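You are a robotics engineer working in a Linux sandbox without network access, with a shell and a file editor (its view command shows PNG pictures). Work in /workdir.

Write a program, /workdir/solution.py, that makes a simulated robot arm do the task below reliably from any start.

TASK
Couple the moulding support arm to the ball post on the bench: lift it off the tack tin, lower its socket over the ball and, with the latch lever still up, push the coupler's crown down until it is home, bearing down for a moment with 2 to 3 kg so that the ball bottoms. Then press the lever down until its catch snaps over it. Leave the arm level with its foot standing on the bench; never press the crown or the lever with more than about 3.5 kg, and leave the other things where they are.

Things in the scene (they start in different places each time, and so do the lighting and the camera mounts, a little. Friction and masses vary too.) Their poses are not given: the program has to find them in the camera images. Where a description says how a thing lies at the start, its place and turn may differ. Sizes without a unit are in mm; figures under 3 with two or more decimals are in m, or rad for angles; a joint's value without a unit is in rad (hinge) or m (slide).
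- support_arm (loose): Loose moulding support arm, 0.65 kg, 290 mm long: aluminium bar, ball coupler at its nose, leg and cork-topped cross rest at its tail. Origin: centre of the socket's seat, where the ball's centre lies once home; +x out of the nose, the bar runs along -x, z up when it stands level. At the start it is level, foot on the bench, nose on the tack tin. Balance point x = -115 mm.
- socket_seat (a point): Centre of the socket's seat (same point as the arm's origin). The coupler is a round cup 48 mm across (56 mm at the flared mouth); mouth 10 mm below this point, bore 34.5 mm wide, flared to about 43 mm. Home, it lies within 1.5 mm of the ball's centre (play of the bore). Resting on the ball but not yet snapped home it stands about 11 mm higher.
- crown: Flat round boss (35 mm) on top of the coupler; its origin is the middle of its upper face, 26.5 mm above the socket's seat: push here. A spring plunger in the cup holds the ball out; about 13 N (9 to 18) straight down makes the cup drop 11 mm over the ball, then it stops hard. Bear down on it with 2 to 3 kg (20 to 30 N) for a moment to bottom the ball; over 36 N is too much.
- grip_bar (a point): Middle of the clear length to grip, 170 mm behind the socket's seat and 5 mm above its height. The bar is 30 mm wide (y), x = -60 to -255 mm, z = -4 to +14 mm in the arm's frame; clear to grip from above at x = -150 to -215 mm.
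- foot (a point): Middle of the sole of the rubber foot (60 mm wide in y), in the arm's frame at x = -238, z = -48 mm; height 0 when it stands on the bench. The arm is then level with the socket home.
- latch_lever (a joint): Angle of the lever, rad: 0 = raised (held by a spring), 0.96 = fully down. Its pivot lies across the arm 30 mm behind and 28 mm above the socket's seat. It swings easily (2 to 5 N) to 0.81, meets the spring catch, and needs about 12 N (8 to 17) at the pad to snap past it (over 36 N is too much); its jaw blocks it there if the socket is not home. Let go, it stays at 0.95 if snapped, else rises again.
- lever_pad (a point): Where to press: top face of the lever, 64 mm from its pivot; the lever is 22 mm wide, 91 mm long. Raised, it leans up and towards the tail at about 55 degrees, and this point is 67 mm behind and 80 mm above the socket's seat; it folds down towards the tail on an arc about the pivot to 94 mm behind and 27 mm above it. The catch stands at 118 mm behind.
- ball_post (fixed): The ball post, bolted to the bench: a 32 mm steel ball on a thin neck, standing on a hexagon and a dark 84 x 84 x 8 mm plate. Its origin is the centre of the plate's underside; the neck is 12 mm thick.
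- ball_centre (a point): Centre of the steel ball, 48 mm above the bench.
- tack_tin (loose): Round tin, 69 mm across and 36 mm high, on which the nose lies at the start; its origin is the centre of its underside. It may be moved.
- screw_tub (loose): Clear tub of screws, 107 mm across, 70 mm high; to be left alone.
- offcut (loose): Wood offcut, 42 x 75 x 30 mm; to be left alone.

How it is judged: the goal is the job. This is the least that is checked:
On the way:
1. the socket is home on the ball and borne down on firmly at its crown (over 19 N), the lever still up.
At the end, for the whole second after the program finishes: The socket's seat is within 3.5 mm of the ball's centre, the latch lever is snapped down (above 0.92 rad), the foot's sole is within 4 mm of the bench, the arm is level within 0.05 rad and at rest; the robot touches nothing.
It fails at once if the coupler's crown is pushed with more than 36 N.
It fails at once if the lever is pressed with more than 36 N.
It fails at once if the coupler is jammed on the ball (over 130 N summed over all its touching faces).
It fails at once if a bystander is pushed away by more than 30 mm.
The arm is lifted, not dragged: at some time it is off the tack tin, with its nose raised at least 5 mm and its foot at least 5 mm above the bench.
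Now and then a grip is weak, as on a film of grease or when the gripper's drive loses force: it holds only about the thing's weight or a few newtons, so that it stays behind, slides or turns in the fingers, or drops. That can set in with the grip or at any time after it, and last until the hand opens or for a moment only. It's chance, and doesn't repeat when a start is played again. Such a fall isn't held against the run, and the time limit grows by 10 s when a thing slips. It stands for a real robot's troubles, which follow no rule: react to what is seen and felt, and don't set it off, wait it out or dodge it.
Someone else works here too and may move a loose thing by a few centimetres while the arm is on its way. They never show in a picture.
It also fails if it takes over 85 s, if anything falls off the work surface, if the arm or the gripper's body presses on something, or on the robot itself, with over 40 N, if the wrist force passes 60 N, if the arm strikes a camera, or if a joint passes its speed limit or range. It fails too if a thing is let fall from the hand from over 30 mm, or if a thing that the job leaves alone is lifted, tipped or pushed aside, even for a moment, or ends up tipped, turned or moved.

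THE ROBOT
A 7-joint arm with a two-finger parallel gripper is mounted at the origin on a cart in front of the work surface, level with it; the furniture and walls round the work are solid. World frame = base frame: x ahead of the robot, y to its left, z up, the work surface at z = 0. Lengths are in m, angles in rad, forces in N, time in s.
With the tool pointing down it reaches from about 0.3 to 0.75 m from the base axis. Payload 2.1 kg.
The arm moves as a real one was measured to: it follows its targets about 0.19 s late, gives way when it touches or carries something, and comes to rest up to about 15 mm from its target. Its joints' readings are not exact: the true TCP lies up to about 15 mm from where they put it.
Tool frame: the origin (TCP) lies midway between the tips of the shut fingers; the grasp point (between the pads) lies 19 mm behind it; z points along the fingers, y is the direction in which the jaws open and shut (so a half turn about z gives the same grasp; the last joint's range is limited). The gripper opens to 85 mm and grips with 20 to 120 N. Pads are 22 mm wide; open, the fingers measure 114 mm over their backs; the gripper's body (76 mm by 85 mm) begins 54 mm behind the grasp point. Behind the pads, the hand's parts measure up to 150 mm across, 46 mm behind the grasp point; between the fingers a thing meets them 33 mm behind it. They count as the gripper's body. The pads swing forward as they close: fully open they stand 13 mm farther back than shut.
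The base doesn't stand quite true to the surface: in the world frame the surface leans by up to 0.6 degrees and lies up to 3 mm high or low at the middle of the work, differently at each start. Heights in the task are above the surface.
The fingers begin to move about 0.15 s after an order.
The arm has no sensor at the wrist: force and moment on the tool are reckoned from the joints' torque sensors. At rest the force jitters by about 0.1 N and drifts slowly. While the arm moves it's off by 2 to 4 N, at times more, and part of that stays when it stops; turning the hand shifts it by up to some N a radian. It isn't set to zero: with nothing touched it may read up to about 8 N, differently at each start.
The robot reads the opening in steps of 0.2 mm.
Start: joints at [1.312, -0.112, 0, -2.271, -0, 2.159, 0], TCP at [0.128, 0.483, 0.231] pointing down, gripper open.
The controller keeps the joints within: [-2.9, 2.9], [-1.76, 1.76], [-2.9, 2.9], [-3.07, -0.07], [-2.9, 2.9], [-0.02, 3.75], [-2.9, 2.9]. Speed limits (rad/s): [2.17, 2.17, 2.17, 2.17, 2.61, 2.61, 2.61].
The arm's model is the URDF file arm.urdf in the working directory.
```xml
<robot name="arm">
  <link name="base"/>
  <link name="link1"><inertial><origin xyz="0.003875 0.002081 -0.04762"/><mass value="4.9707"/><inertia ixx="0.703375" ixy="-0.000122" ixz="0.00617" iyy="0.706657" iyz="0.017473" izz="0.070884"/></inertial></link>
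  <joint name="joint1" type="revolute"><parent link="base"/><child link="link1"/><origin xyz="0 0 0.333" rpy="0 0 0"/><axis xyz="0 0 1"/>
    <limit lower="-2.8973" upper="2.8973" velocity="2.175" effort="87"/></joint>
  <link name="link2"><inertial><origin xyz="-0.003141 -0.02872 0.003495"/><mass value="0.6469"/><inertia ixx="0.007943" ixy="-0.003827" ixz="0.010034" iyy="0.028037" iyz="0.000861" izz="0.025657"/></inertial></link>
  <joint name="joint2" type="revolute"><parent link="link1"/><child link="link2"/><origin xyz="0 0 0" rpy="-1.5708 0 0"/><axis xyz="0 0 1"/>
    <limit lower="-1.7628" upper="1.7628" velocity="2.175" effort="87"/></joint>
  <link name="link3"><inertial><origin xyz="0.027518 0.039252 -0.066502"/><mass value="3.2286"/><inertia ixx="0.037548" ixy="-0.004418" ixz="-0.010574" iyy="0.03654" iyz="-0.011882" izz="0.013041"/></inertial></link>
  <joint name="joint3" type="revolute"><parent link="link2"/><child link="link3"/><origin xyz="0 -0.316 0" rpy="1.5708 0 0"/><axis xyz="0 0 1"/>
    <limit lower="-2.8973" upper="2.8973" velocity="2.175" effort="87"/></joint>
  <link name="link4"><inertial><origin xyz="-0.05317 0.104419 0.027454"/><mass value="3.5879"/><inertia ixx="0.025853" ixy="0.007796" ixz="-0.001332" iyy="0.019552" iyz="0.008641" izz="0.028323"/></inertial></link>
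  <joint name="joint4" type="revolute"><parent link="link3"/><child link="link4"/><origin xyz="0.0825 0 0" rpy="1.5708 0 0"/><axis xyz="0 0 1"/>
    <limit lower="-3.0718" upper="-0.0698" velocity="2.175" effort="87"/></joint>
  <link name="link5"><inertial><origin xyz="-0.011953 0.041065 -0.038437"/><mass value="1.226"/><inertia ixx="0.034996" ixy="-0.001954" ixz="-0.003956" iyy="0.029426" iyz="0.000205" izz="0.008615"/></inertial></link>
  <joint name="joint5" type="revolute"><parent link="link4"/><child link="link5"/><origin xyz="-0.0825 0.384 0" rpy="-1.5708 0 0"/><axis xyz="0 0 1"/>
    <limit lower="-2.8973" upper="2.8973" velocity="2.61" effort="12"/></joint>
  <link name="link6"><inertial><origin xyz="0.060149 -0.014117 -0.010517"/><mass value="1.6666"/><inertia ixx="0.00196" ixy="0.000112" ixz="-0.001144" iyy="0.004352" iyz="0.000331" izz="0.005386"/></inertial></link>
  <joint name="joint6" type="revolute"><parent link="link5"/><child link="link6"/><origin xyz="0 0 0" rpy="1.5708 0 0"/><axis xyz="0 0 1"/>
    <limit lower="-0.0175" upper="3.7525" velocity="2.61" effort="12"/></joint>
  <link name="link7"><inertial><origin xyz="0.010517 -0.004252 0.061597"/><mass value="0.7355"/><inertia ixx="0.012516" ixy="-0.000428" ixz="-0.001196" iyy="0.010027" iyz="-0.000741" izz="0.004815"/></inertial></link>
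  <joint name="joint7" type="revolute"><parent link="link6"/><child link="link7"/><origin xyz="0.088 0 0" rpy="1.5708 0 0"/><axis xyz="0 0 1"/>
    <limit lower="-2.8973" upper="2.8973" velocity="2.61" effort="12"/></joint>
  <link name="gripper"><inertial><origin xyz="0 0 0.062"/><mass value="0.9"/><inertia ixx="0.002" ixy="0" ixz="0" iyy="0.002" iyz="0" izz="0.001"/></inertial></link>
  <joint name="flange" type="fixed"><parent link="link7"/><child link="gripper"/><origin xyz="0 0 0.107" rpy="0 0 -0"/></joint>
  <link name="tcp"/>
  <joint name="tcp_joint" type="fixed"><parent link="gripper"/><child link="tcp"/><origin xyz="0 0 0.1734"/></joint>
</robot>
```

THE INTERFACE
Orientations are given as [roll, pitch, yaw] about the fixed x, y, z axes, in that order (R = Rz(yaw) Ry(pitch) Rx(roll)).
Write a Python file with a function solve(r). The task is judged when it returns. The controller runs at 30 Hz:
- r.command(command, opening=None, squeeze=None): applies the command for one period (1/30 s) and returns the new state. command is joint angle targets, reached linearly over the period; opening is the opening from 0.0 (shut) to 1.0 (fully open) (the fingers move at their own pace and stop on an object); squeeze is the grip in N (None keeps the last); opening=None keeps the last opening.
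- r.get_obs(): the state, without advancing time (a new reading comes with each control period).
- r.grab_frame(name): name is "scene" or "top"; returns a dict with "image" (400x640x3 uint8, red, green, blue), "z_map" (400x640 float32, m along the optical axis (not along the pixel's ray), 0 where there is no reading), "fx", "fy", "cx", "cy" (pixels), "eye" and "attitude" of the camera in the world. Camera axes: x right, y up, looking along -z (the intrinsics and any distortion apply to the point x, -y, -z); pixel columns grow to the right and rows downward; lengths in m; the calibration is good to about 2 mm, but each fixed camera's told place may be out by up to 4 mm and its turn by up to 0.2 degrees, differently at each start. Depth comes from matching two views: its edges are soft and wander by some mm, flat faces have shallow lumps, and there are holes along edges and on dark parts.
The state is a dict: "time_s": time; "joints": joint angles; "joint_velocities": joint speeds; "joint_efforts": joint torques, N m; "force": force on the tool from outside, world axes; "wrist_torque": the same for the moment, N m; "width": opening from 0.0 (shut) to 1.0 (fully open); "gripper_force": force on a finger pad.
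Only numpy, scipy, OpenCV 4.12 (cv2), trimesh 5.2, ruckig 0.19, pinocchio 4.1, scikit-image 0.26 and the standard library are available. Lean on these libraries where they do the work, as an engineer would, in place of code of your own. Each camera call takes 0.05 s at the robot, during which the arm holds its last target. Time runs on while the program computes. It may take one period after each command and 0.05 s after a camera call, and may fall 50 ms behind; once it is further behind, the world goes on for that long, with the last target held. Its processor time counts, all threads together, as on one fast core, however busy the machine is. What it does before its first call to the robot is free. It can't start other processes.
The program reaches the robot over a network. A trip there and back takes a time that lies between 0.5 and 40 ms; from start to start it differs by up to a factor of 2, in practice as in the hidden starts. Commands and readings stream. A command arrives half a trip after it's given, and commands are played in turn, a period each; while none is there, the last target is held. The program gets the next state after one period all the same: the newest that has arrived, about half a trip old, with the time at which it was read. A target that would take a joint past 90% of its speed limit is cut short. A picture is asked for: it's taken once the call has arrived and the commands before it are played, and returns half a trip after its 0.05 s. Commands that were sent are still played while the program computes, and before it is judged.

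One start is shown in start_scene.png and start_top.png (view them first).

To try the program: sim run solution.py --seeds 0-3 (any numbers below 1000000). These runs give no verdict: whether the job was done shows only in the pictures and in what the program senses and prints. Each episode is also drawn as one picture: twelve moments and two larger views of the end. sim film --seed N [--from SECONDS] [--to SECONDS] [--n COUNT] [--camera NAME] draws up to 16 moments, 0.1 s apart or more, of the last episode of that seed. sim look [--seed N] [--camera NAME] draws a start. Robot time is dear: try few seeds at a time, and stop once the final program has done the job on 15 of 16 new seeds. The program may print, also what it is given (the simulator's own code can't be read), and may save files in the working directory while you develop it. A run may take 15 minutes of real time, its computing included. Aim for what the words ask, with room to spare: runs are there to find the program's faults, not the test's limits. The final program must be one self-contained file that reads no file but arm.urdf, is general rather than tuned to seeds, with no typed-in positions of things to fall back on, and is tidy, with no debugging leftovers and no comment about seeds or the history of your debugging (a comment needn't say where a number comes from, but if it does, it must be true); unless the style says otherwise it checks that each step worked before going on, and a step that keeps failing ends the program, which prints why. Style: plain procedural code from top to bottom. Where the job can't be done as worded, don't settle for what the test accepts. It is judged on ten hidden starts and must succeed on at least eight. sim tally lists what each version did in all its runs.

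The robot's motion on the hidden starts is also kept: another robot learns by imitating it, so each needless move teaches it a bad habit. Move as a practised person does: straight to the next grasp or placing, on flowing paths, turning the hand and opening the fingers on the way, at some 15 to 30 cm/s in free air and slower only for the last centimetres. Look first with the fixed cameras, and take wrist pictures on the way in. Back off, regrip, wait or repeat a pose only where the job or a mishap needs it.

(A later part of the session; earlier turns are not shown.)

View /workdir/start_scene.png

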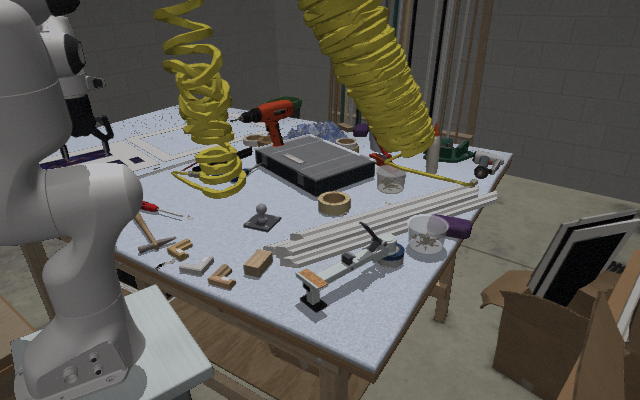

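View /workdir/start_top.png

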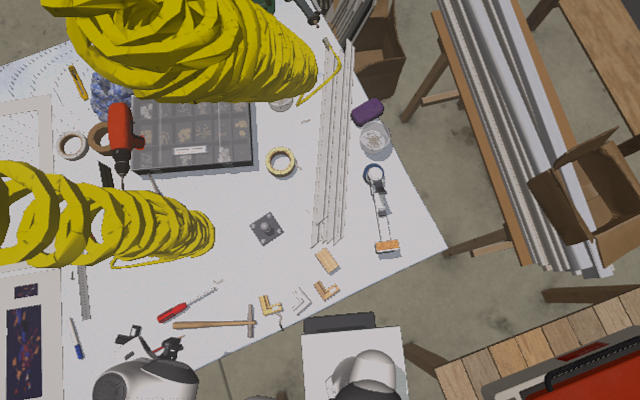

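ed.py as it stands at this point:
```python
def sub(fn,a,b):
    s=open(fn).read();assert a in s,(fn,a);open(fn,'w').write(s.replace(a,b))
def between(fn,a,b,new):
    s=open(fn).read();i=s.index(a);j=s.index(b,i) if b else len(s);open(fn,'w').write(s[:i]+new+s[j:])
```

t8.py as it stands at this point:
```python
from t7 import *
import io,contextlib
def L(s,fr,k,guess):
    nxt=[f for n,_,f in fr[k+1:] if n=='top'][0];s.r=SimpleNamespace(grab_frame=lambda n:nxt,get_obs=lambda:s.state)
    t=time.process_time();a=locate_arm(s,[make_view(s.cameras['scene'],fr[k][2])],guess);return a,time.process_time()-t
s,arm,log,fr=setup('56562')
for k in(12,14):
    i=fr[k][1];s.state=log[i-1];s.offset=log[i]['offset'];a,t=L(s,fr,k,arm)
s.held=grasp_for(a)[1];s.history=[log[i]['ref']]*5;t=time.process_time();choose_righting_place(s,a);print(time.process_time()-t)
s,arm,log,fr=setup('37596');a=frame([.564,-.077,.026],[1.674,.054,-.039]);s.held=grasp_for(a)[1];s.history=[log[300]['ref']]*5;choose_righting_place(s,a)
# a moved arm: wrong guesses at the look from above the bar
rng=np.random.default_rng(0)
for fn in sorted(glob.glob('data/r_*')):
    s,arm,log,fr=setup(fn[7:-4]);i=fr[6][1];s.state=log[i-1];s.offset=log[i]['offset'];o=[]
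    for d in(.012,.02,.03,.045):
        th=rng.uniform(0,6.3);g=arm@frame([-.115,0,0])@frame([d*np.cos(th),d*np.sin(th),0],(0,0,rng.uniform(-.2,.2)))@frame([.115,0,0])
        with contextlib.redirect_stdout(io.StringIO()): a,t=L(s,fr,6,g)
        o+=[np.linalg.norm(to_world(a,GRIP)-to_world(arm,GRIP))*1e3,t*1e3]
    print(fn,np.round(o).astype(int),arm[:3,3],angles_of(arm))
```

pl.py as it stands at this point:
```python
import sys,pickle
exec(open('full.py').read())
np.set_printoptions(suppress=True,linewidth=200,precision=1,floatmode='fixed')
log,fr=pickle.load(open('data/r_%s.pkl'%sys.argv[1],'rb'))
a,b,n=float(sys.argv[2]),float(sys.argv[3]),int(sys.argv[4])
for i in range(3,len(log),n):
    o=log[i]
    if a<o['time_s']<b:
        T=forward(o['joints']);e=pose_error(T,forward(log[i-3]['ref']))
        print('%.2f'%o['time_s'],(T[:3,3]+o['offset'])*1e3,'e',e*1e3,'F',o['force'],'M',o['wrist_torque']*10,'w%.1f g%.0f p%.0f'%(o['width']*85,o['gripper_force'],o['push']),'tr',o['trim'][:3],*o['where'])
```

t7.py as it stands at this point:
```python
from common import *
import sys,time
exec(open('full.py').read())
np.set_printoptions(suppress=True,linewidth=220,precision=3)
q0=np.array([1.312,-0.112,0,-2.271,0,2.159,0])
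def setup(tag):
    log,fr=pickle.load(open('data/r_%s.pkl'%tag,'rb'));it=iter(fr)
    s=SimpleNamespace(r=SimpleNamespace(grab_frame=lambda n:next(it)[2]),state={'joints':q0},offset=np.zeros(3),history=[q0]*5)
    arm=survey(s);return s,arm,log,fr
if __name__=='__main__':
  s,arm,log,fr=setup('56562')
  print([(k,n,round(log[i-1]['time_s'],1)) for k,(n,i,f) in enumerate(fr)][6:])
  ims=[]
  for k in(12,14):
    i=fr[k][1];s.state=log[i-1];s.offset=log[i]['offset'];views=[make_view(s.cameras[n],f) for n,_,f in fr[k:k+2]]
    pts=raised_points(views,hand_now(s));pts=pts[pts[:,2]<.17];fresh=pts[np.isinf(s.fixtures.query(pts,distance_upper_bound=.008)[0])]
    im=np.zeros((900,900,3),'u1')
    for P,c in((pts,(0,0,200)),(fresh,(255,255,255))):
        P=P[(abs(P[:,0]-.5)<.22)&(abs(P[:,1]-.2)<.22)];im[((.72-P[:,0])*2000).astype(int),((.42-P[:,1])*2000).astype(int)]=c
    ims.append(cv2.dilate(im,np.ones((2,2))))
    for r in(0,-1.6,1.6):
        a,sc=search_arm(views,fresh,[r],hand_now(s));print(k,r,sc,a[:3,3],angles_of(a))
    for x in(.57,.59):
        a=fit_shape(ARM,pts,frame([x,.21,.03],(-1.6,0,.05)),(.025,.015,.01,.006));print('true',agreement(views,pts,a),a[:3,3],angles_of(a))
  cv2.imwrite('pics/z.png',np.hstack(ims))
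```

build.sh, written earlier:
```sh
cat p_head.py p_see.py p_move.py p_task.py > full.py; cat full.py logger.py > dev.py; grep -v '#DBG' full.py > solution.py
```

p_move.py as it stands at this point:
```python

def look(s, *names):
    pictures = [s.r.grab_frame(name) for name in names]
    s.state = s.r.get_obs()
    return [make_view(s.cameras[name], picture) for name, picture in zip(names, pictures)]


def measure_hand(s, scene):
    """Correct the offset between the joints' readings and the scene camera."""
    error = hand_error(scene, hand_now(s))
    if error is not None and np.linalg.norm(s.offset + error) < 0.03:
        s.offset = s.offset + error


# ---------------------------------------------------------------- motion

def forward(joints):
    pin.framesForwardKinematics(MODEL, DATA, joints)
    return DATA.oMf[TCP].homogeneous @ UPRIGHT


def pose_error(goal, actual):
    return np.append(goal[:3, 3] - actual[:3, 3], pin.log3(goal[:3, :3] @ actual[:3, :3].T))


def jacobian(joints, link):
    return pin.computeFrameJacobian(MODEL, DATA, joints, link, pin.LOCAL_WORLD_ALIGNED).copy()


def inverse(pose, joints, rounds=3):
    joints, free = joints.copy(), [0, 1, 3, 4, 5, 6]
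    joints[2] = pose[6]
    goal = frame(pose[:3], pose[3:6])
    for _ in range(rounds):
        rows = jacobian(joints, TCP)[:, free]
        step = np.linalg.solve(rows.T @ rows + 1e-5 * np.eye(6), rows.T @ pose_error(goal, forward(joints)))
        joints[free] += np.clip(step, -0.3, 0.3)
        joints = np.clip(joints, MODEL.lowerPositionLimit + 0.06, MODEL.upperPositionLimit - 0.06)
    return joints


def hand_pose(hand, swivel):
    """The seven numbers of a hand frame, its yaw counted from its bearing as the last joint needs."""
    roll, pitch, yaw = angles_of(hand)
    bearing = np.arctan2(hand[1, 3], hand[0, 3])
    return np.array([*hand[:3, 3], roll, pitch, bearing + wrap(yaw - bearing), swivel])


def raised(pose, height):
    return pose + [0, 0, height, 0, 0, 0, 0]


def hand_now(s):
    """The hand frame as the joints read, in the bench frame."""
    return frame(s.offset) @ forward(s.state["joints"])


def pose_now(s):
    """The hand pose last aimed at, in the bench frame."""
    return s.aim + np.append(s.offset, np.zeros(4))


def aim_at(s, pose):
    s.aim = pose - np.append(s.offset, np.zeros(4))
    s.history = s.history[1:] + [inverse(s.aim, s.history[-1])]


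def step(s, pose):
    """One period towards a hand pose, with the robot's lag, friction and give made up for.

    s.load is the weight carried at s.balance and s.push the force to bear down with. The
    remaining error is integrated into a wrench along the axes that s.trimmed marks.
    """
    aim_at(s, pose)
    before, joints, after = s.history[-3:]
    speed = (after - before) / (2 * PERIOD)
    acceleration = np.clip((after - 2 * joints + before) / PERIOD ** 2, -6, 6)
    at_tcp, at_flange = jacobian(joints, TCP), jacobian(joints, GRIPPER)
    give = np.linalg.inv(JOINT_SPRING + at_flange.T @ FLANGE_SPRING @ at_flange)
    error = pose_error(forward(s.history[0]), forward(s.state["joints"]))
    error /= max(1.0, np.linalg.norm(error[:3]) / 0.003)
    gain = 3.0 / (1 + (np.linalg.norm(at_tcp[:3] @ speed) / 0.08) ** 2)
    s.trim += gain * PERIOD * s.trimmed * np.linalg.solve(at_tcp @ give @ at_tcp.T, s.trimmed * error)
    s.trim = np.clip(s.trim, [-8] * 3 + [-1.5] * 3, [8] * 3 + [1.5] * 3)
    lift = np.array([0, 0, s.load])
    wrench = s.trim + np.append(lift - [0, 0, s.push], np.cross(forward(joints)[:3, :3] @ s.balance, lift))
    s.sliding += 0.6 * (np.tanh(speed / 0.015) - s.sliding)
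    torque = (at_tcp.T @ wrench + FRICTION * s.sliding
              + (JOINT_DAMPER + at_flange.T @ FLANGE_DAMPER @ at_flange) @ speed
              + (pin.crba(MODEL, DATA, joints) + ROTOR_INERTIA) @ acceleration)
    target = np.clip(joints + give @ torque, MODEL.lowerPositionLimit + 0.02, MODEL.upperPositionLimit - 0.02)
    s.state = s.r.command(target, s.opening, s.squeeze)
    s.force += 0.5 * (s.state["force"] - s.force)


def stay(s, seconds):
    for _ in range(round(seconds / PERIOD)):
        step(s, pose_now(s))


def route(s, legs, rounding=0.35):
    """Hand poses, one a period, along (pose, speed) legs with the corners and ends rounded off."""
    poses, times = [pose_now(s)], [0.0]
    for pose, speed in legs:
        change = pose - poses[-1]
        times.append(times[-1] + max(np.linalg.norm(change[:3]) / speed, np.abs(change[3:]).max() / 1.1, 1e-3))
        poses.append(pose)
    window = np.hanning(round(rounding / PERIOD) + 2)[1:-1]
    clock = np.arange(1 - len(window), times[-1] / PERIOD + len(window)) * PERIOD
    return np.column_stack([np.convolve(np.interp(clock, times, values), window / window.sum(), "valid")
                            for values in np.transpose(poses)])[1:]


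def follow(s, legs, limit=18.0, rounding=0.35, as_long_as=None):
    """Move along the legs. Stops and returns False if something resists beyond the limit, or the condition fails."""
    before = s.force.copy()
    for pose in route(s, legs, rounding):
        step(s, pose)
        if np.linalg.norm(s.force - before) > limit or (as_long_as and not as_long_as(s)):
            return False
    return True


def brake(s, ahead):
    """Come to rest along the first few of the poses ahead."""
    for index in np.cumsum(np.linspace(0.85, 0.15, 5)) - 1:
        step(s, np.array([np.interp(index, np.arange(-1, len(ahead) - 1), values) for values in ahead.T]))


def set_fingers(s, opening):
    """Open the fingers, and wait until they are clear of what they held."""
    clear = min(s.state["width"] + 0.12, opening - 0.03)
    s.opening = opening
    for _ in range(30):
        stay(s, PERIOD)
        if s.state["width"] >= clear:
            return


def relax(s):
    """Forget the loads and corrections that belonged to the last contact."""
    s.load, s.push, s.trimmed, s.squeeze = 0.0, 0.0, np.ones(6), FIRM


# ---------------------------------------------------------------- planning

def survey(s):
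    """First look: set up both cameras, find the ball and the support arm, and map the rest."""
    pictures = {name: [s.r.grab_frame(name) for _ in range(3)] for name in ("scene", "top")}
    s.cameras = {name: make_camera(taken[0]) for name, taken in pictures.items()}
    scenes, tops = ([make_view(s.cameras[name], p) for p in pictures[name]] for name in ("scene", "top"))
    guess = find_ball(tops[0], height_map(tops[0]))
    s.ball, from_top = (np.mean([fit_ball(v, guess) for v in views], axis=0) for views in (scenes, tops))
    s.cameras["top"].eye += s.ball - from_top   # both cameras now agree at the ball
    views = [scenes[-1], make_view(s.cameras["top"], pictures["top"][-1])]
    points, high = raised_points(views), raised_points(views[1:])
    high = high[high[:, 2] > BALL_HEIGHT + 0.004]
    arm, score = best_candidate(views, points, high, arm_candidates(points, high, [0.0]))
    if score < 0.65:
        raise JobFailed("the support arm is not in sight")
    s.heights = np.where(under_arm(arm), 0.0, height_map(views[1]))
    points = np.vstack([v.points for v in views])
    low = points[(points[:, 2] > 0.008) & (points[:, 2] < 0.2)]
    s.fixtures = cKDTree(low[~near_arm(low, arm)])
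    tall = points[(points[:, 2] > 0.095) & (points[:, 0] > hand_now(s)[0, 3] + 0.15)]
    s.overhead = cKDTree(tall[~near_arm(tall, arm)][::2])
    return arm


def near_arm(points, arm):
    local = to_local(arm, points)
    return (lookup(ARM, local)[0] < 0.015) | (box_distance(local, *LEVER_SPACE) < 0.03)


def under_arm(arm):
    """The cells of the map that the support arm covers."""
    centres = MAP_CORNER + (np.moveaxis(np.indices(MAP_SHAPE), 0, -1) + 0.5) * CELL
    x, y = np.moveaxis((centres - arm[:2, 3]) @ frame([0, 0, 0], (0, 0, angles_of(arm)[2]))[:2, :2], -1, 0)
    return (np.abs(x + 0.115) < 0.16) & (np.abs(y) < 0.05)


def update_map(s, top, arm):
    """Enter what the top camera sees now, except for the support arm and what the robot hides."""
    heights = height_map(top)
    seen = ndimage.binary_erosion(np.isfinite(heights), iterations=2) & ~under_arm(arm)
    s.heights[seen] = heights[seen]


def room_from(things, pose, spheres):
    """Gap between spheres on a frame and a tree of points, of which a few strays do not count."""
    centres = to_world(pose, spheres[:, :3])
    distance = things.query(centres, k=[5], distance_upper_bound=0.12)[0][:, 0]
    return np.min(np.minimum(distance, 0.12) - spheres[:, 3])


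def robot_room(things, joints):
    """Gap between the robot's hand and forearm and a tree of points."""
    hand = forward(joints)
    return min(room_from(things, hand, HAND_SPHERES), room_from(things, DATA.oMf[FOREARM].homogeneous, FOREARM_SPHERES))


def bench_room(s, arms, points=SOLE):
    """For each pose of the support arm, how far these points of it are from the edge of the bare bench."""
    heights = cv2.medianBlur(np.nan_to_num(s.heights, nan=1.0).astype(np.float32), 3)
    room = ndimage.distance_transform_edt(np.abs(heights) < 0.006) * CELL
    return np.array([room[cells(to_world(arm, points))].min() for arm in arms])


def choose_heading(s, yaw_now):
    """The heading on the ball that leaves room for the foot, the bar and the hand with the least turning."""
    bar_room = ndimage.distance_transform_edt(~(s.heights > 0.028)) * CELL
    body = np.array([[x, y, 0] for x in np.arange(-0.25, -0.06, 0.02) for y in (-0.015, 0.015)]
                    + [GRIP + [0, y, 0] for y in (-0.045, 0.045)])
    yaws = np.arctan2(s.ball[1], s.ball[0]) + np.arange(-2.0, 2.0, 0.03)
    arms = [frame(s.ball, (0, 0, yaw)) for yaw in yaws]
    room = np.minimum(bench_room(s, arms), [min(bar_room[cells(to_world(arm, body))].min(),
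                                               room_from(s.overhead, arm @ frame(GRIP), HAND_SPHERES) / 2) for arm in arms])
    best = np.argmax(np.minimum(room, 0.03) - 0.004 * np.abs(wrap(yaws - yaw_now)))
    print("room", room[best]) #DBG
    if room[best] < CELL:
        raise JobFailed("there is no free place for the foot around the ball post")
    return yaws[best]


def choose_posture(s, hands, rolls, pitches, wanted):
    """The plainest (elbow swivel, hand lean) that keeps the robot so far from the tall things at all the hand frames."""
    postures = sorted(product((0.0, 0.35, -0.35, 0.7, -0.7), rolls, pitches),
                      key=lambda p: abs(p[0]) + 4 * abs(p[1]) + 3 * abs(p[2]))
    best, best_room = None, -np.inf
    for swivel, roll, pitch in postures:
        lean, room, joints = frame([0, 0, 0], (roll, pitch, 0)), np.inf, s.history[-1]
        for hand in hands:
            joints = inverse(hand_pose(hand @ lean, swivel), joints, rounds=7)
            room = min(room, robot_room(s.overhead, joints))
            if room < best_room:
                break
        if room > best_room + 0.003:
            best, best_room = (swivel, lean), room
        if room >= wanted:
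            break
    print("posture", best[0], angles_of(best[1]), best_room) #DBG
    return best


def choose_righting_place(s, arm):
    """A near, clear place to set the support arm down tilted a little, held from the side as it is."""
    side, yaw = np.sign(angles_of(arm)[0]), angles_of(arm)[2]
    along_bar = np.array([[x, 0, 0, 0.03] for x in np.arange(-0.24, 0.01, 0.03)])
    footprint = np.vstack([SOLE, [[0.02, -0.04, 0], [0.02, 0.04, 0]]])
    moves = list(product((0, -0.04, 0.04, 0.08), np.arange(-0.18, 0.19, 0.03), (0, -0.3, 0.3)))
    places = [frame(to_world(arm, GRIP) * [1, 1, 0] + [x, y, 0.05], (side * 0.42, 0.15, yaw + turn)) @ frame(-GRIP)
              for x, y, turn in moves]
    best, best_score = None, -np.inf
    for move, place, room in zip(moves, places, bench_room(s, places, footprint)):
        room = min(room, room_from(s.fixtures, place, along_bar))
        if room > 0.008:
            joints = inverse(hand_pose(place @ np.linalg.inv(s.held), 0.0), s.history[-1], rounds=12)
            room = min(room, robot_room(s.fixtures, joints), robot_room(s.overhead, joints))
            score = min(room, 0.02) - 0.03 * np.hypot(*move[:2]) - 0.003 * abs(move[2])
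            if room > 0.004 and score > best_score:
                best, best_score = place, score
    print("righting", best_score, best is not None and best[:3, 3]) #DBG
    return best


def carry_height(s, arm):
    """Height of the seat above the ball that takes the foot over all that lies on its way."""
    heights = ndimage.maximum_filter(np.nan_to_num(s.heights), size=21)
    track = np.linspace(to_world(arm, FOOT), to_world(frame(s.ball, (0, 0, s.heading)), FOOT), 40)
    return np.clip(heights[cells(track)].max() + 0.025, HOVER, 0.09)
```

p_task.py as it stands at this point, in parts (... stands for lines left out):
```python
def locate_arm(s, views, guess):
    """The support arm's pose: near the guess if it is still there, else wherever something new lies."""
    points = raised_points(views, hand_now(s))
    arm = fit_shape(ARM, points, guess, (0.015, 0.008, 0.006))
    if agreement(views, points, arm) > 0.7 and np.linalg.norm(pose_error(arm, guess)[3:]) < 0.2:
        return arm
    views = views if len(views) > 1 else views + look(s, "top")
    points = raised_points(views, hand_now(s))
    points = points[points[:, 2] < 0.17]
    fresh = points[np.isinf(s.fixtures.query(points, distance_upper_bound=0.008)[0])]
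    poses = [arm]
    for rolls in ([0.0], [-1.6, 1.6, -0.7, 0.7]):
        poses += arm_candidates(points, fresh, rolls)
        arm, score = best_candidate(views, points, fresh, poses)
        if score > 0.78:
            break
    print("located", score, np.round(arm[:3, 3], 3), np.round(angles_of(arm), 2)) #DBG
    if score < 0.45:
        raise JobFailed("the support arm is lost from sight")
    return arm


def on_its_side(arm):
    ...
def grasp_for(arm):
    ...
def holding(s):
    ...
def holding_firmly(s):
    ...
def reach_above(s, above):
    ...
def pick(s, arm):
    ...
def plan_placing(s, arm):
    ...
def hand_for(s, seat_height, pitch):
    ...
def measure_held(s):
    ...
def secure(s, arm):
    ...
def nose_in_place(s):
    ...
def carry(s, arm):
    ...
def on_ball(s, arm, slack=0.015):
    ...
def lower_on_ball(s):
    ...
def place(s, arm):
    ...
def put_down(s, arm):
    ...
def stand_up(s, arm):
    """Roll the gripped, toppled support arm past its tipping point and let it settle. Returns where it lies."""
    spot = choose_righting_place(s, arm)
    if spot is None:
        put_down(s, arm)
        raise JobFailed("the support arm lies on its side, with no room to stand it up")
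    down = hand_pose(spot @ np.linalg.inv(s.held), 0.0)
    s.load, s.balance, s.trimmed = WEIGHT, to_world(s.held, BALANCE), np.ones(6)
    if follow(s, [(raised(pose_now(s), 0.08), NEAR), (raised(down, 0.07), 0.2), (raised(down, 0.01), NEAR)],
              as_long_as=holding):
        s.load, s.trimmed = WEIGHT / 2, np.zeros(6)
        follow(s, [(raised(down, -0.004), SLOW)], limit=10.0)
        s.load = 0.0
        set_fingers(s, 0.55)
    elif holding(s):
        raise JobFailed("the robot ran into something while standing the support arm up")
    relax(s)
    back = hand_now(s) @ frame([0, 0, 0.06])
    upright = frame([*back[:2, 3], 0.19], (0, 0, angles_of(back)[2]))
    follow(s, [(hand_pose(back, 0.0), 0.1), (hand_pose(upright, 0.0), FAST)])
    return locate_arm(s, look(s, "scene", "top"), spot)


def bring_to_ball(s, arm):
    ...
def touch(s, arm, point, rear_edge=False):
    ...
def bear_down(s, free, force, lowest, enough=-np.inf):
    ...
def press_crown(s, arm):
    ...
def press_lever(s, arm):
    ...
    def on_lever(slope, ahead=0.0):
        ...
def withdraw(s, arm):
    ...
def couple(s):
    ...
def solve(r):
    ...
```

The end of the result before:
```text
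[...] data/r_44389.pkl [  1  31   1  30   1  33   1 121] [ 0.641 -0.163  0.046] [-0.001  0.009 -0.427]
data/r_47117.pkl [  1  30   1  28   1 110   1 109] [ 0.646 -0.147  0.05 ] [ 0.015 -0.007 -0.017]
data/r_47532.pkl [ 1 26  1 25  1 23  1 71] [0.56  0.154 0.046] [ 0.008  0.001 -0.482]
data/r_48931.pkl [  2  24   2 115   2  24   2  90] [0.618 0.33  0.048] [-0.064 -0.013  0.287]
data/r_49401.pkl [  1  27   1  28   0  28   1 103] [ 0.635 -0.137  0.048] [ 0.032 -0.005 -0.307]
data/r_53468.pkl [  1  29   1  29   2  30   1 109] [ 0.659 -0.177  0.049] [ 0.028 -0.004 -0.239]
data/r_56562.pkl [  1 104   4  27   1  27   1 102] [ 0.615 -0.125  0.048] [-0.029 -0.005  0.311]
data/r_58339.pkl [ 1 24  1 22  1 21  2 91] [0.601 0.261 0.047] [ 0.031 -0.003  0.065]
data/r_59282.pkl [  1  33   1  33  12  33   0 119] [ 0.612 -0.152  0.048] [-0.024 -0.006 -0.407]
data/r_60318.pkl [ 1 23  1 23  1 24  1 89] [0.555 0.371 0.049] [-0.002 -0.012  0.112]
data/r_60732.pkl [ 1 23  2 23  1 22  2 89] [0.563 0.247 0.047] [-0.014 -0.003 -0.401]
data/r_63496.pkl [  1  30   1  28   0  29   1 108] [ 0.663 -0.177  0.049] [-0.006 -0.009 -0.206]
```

```bash
cd /workdir; python - <<'E'
from ed import *
between('p_move.py','def choose_righting_place','def carry_height','''def choose_righting_place(s, arm):
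    """The nearest clear place to set the support arm down almost upright, held from the side as it is."""
    roll, _, yaw = angles_of(arm)
    x, y, _ = to_world(arm, GRIP)
    moves = sorted(product(np.arange(-0.06, 0.13, 0.03), np.arange(-0.3, 0.31, 0.02), np.arange(-0.8, 0.81, 0.2)),
                   key=lambda m: np.hypot(m[0], m[1]) + 0.1 * abs(m[2]))
    places = [frame([x + dx, y + dy, 0.05], (0.42 * np.sign(roll), 0.15, yaw + turn)) @ frame(-GRIP)
              for dx, dy, turn in moves]
    footprint = np.vstack([SOLE, [[0.02, -0.03, 0], [0.02, 0.03, 0]]])
    along_bar = np.array([[behind, 0, 0, 0.03] for behind in np.arange(-0.24, 0.01, 0.03)])
    for place, room in zip(places, bench_room(s, places, footprint)):
        if room < 0.012 or room_from(s.fixtures, place, along_bar) < 0.008:
            continue
        hand = place @ np.linalg.inv(s.held)
        joints = inverse(hand_pose(hand, 0.0), s.history[-1], rounds=12)
        if (np.linalg.norm(pose_error(hand, forward(joints))) < 0.002
                and robot_room(s.fixtures, joints) > 0.008 and robot_room(s.overhead, joints) > 0.02):
            print("righting", place[:3, 3], angles_of(place), joints) #DBG
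            return place
    return None


''')
sub('p_task.py','''    if agreement(views, points, arm) > 0.7 and np.linalg.norm(pose_error(arm, guess)[3:]) < 0.2:''','''    shift, turn = np.linalg.norm(pose_error(arm, guess).reshape(2, 3), axis=1)
    if shift < 0.010 and turn < 0.15 and agreement(views, points, arm) > 0.65:''')
sub('p_task.py','raised(pose_now(s), 0.08), NEAR), (raised(down, 0.07)','raised(pose_now(s), 0.085), NEAR), (raised(down, 0.08)')
E
sh build.sh; OMP_NUM_THREADS=1 python t8.py | cut -c1-150; cat full.py inj.py logger.py > devinj.py; sim run devinj.py --seeds 26-27
```

```text
located 0.6831794937397678 [0.581 0.176 0.024] [-1.71  0.06 -0.03]
located 0.5519050414728507 [0.581 0.176 0.023] [-1.66  0.06 -0.03]
righting [0.574 0.167 0.02 ] [-0.42   0.15  -0.234] [ 0.006  0.388  0.    -2.539  1.648  2.013 -1.173]
0.09200533799999988
righting [ 0.478 -0.197  0.02 ] [ 0.42   0.15  -0.839] [ 0.138  0.673  0.    -1.949 -0.479  1.528  1.154]
data/r_24063.pkl [ 2 96  2 94  2 96  2 91] [0.63  0.278 0.047] [0.003 0.003 0.318]
data/r_31985.pkl [  1  99   1 100   1  99   1  98] [0.586 0.17  0.047] [ 0.028  0.001 -0.434]
data/r_35505.pkl [ 2 26  2 98  2 96  2 91] [0.583 0.255 0.048] [ 0.026 -0.001 -0.558]
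data/r_37596.pkl [  1  91   1 117   1  91   1 102] [0.6   0.206 0.047] [-0.034  0.002 -0.176]
data/r_38435.pkl [  1 112   1  84   1  95   1 112] [0.594 0.301 0.045] [-0.033  0.013 -0.266]
data/r_38763.pkl [  1 135   1 100   1 100   1 109] [ 0.645 -0.18   0.049] [ 0.033 -0.007 -0.255]
data/r_41143.pkl [  2 103   2  85   2  85   2  83] [0.589 0.338 0.047] [0.006 0.005 0.065]
data/r_41481.pkl [  1 121   1 115   1 122   1 122] [ 0.647 -0.192  0.047] [-0.025 -0.004 -0.442]
data/r_44389.pkl [  1 120   1 119   1 113   1 120] [ 0.641 -0.163  0.046] [-0.001  0.009 -0.427]
data/r_47117.pkl [  1 117   1 122   1 122   1 112] [ 0.646 -0.147  0.05 ] [ 0.015 -0.007 -0.017]
data/r_47532.pkl [  1 112   1 111   1 112   1 110] [0.56  0.154 0.046] [ 0.008  0.001 -0.482]
data/r_48931.pkl [  2 131   2 130   2 135   2 134] [0.618 0.33  0.048] [-0.064 -0.013  0.287]
data/r_49401.pkl [  1 107   1 109   0 105   1 104] [ 0.635 -0.137  0.048] [ 0.032 -0.005 -0.307]
data/r_53468.pkl [  1 114   1 114   1 114   1 115] [ 0.659 -0.177  0.049] [ 0.028 -0.004 -0.239]
data/r_56562.pkl [  1 105   4  28   1 104   1 105] [ 0.615 -0.125  0.048] [-0.029 -0.005  0.311]
data/r_58339.pkl [ 1 28  2 98  2 96  2 98] [0.601 0.261 0.047] [ 0.031 -0.003  0.065]
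data/r_59282.pkl [  1  30   0 108   0 108   0 104] [ 0.612 -0.152  0.048] [-0.024 -0.006 -0.407]
data/r_60318.pkl [ 1 25  1 92  1 93  1 93] [0.555 0.371 0.049] [-0.002 -0.012  0.112]
data/r_60732.pkl [ 2 94  2 94  2 94  2 96] [0.563 0.247 0.047] [-0.014 -0.003 -0.401]
data/r_63496.pkl [  1 110   1 110   1 110   1 108] [ 0.663 -0.177  0.049] [-0.006 -0.009 -0.206]
seed 26: stopped at 49.18 s: the program stopped with an error, or used up its computing time (49.18 s, 0.66 s of it while the program computed)
  peaks (forces smoothed over 0.04 s; joint_speed as a share of its limit): {'wrist_N': 27.05, 'joint_speed': 0.76}
  printed:
    Traceback (most recent call last):
      File "/workdir/devinj.py", line 1052, in solve
        pickle.dump((w.log,w.frames),open('data/r_%s.pkl'%tag,'wb'))
        ~~~~~~~~~~~^^^^^^^^^^^^^^^^^^^^^^^^^^^^^^^^^^^^^^^^^^^^^^^^^
    OSError: [Errno 27] File too large
    start [0.573 0.295 0.047] [ 0.615 -0.125  0.048] [-0.029 -0.005  0.311] 0.4833
    posture 0.0 [ 0. -0.  0.] 0.06999999999999999
    room 0.01697056274847714
    posture 0.35 [ 0. -0.  0.] 0.04684894645351256
    pick True [ 0.614 -0.125  0.046] [-0.026  0.006  0.313] [-5.7 10.2 -1. ] 0.33386416861826695 0.125801195774202 5.45
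    inject at 45 6
    glance 0.0 0.84; glance 0.0 0.98; The grip did not hold; taking the support arm again.
    located 0.6084133515555976 [0.573 0.195 0.023] [-1.78  0.07 -0.03]
    posture 0.0 [ 0. -0.  0.] 0.06999999999999999
    located 0.6515734045166902 [0.571 0.194 0.024] [-1.74  0.06 -0.03]
    room 0.01788854381999832
    posture 0.35 [ 0. -0.  0.] 0.04684894645351252
    pick True [0.571 0.194 0.024] [-1.736  0.062 -0.03 ] [-10.8   6.4  -2. ] 0.19243559718969555 -0.26419880422579833 11.575
    The support arm lies on its side; standing it up.
    righting [0.56844532 0.19745096 0.02038021] [-0.42        0.15       -0.02951278] [-0.02053714  0.43333593  0.         -2.44663732  1.40249347  1.95608592
     -1.12438425]
    located 0.6166481517049162 [0.544 0.223 0.029] [-1.46  0.02  0.34]
    posture 0.0 [ 0. -0.  0.] 0.06999999999999999
    room 0.01788854381999832
    posture 0.35 [ 0. -0.  0.] 0.046848946453512494
    pick True [0.544 0.223 0.029] [-1.48   0.02   0.335] [-11.4   6.4  -0.5] 0.19939110070257607 0.125801195774202 20.0167
    The support arm lies on its side; standing it up.
    righting [0.45335028 0.3242673  0.02038021] [-0.42        0.15        0.93533845] [ 0.10696215  0.66957804  0.         -1.96131647  0.60944308  1.57354575
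     -1.0960466 ]
    located 0.7853156021114424 [0.424 0.319 0.026] [-1.65  0.05  1.26]
    posture 0.0 [ 0. -0.  0.] 0.06999999999999999
    room 0.020259467443695472
    posture 0.35 [ 0. -0.  0.] 0.04684894645351248
    pick True [0.429 0.318 0.027] [-1.705  0.048  1.237] [-11.4   5.8  -0. ] 0.19939110070257607 -0.2341988042257983 28.025
    The support arm lies on its side; standing it up.
    righting [0.42501116 0.35712457 0.02038021] [-0.42        0.15        1.23722284] [ 0.21212121  0.79892389  0.         -1.70266471  0.44164656  1.40848714
     -1.12407403]
    located 0.8019689630485684 [0.433 0.362 0.014] [-0.12  0.17  1.4 ]
    posture 0.0 [ 0. -0.  0.] 0.06999999999999999
    room 0.016
    posture 0.35 [ 0. -0.  0.] 0.046848946453512494
    pick True [0.431 0.362 0.015] [-0.061  0.148  1.402] [-11.2   6.   -1.6] 0.3315456674473068 -0.20419880422579828 36.275
    glance 0.0 0.7; glance 0.0 0.49; glance 0.01 0.93; held [-1.5 -6.9 81.9] [-0.031 -0.006 -0.236] 0.84 [-10.2   6.1  -1. ] 39.2333
    held [ 1.5 -0.1  8.9] [-0.004 -0.029 -0.221] 0.81 [-11.8   4.5   0.9] 40.9
    press 26.26309880626792 28.837189913266965 0.08694896755186989 0.0767328970533759
    press 3.182930941679499 10.150859666982624 0.08604174796634036 0.07784949511215307
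    end 0 [ 0.5 -1.7 -2.9] [ 0.002  0.008 -0.214]
    result 0.0028736058138856373 True
    The support arm is coupled and latched.
    log 56562
seed 27: ran (11.82 s, 0.43 s of it while the program computed)
  peaks (forces smoothed over 0.04 s; joint_speed as a share of its limit): {'wrist_N': 8.7, 'joint_speed': 0.29}
  printed:
    start [ 0.558 -0.151  0.05 ] [0.6   0.206 0.047] [-0.034  0.002 -0.176] 0.4917
    posture 0.0 [ 0. -0.  0.] 0.06999999999999999
    room 0.031240998703626618
    posture 0.0 [ 0. -0.  0.] 0.06999999999999999
    pick True [0.598 0.206 0.047] [-0.02  -0.004 -0.175] [-4.7  9.5 -4.5] 0.33386416861826695 -0.493777973571239 4.1583
    inject at 38 4
    glance 0.0 0.98; glance 0.0 0.99; The grip did not hold; taking the support arm again.
    located 0.7058171184529538 [ 0.547 -0.101  0.031] [ 1.49  0.02 -0.32]
    posture 0.0 [ 0. -0.  0.] 0.06999999999999999
    room 0.00894427190999916
    posture 0.0 [ 0. -0.  0.] 0.06999999999999999
    pick True [ 0.546 -0.1    0.03 ] [ 1.475  0.015 -0.313] [-2.5  9.4 -1.9] 0.19939110070257607 -0.553777973571239 9.85
    The support arm lies on its side; standing it up.
    righting [ 0.42957004 -0.26042646  0.02038021] [ 0.42        0.15       -1.11310229] [-0.02738837  0.71159166  0.         -1.8703201  -0.38312324  1.46834928
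      1.18815416]
    Stopped: the robot ran into something while standing the support arm up
    log 37596
seed 26 drawn, picture: /workdir/pics/film_35_26.png
seed 27 drawn, picture: /workdir/pics/film_35_27.png
2 run
```

```bash
cd /workdir; rm data/r_56562.pkl; python pl.py 37596 9.7 12 2; sim film --seed 26 --from 12.5 --to 17.5 --n 12; cat > t9.py <<'E'
from t7 import *
ims=[]
for tag in('37596','48931','47117','41481','60732','24063'):
    s,arm,log,fr=setup(tag);row=[]
    for u in(0,1):
        if u: update_map(s,make_view(s.cameras['top'],fr[7][2]),arm)
        h=cv2.medianBlur(np.nan_to_num(s.heights,nan=1.).astype('f4'),3)
        im=np.dstack([(abs(h)<.006)*255,(abs(h)<.008)*200,(h>.028)*120]).astype('u1');y=choose_heading(s,angles_of(arm)[2])
        im[cells(to_world(frame(s.ball,(0,0,y)),np.vstack([SOLE,np.zeros((1,3))])))]=(0,0,255)
        row.append(cv2.resize(im[::-1,::-1][30:160],None,fx=2.3,fy=2.3,interpolation=0))
    ims.append(np.vstack(row))
cv2.imwrite('pics/z.png',np.vstack([np.hstack(ims[:3]),np.hstack(ims[3:])]))
E
OMP_NUM_THREADS=1 python t9.py
```

View /workdir/pics/z.png

View /workdir/pics/part_2_26.png

```text
9.72 [382.0 -54.9  21.6] e [-2.3 -0.9  0.1  0.3  1.7 -2.7] F [-4.5 -4.0  3.5] M [-6.3  7.3 -2.3] w36.5 g0 p0 tr [-1.9 -0.3  1.4] step
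9.78 [382.0 -54.9  21.7] e [-2.3 -0.9  0.2  0.2  1.6 -2.6] F [-4.7 -4.3  4.0] M [-6.5  7.2 -2.1] w26.4 g0 p0 tr [-1.9 -0.3  1.4] step
9.85 [382.2 -54.8  21.7] e [-2.1 -0.7  0.2  0.2  1.4 -2.0] F [-8.8 -4.9 17.0] M [-13.0  19.1   1.2] w16.9 g63 p0 tr [-1.9 -0.3  1.4] step
9.92 [382.5 -54.6  22.0] e [-1.8 -0.6  0.5  0.1  0.7 -1.1] F [-3.6 -4.2  2.1] M [-5.9  5.4 -1.4] w16.4 g107 p0 tr [-1.7 -0.2  1.2] step
9.98 [382.8 -54.7  22.4] e [-1.5 -0.7  0.9 -0.0 -0.3 -1.2] F [-5.8 -3.5 -3.1] M [-2.3 11.1 -1.7] w16.4 g107 p0 tr [-1.5 -0.2  1.1] step
10.05 [383.3 -54.8  23.8] e [-1.0 -0.8  1.1 -0.5 -1.6 -0.9] F [-4.3 -3.3 -6.0] M [-1.2 10.3 -2.1] w16.4 g107 p0 tr [-1.3 -0.1  1.0] step
10.12 [382.7 -54.8  27.3] e [-1.6 -0.8  0.8 -0.5  1.6 -0.6] F [-4.3 -4.3 -7.3] M [-2.4 10.8 -2.1] w16.4 g107 p0 tr [-1.3 -0.1  0.9] step
10.18 [381.9 -54.4  33.9] e [-2.4 -0.4  0.4 -0.1  5.5 -0.0] F [-4.9 -3.8 -7.8] M [-1.4 11.7 -2.2] w16.4 g107 p0 tr [-1.2 -0.1  0.9] step
10.25 [381.6 -53.9  42.6] e [-2.7  0.1  0.1  0.3  7.3  0.7] F [-6.3 -3.7 -6.9] M [-1.1 14.1 -2.5] w16.4 g107 p0 tr [-1.2 -0.1  0.8] step
10.32 [382.0 -53.5  52.0] e [-2.3  0.6  0.2  0.5  6.9  1.3] F [-5.4 -3.2 -6.8] M [-0.6 12.7 -2.4] w16.4 g107 p0 tr [-1.1 -0.1  0.8] step
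10.38 [382.3 -53.1  61.5] e [-2.0  0.9  0.3  0.6  5.7  1.8] F [-6.5 -2.5 -6.0] M [ 0.3 14.0 -2.6] w16.4 g107 p0 tr [-1.1 -0.1  0.8] step
10.45 [382.2 -52.9  70.9] e [-2.1  1.1  0.4  0.7  4.9  2.1] F [-6.5 -1.7 -6.8] M [ 1.6 14.1 -2.3] w16.4 g107 p0 tr [-1.1 -0.1  0.7] step
10.52 [382.0 -52.8  80.2] e [-2.3  1.2  0.3  0.6  4.9  2.2] F [-6.5 -2.8 -8.3] M [ 0.4 14.3 -2.5] w16.4 g107 p0 tr [-1.0 -0.2  0.7] step
picture: /workdir/pics/part_2_26.png
room 0.032
room 0.031240998703626618
room 0.03577708763999664
room 0.03577708763999664
room 0.030878842345702123
room 0.030878842345702123
room 0.025612496949731396
room 0.025866372252483
room 0.030463092423455636
room 0.02683281572999748
room 0.012
room 0.012649110640673518
```

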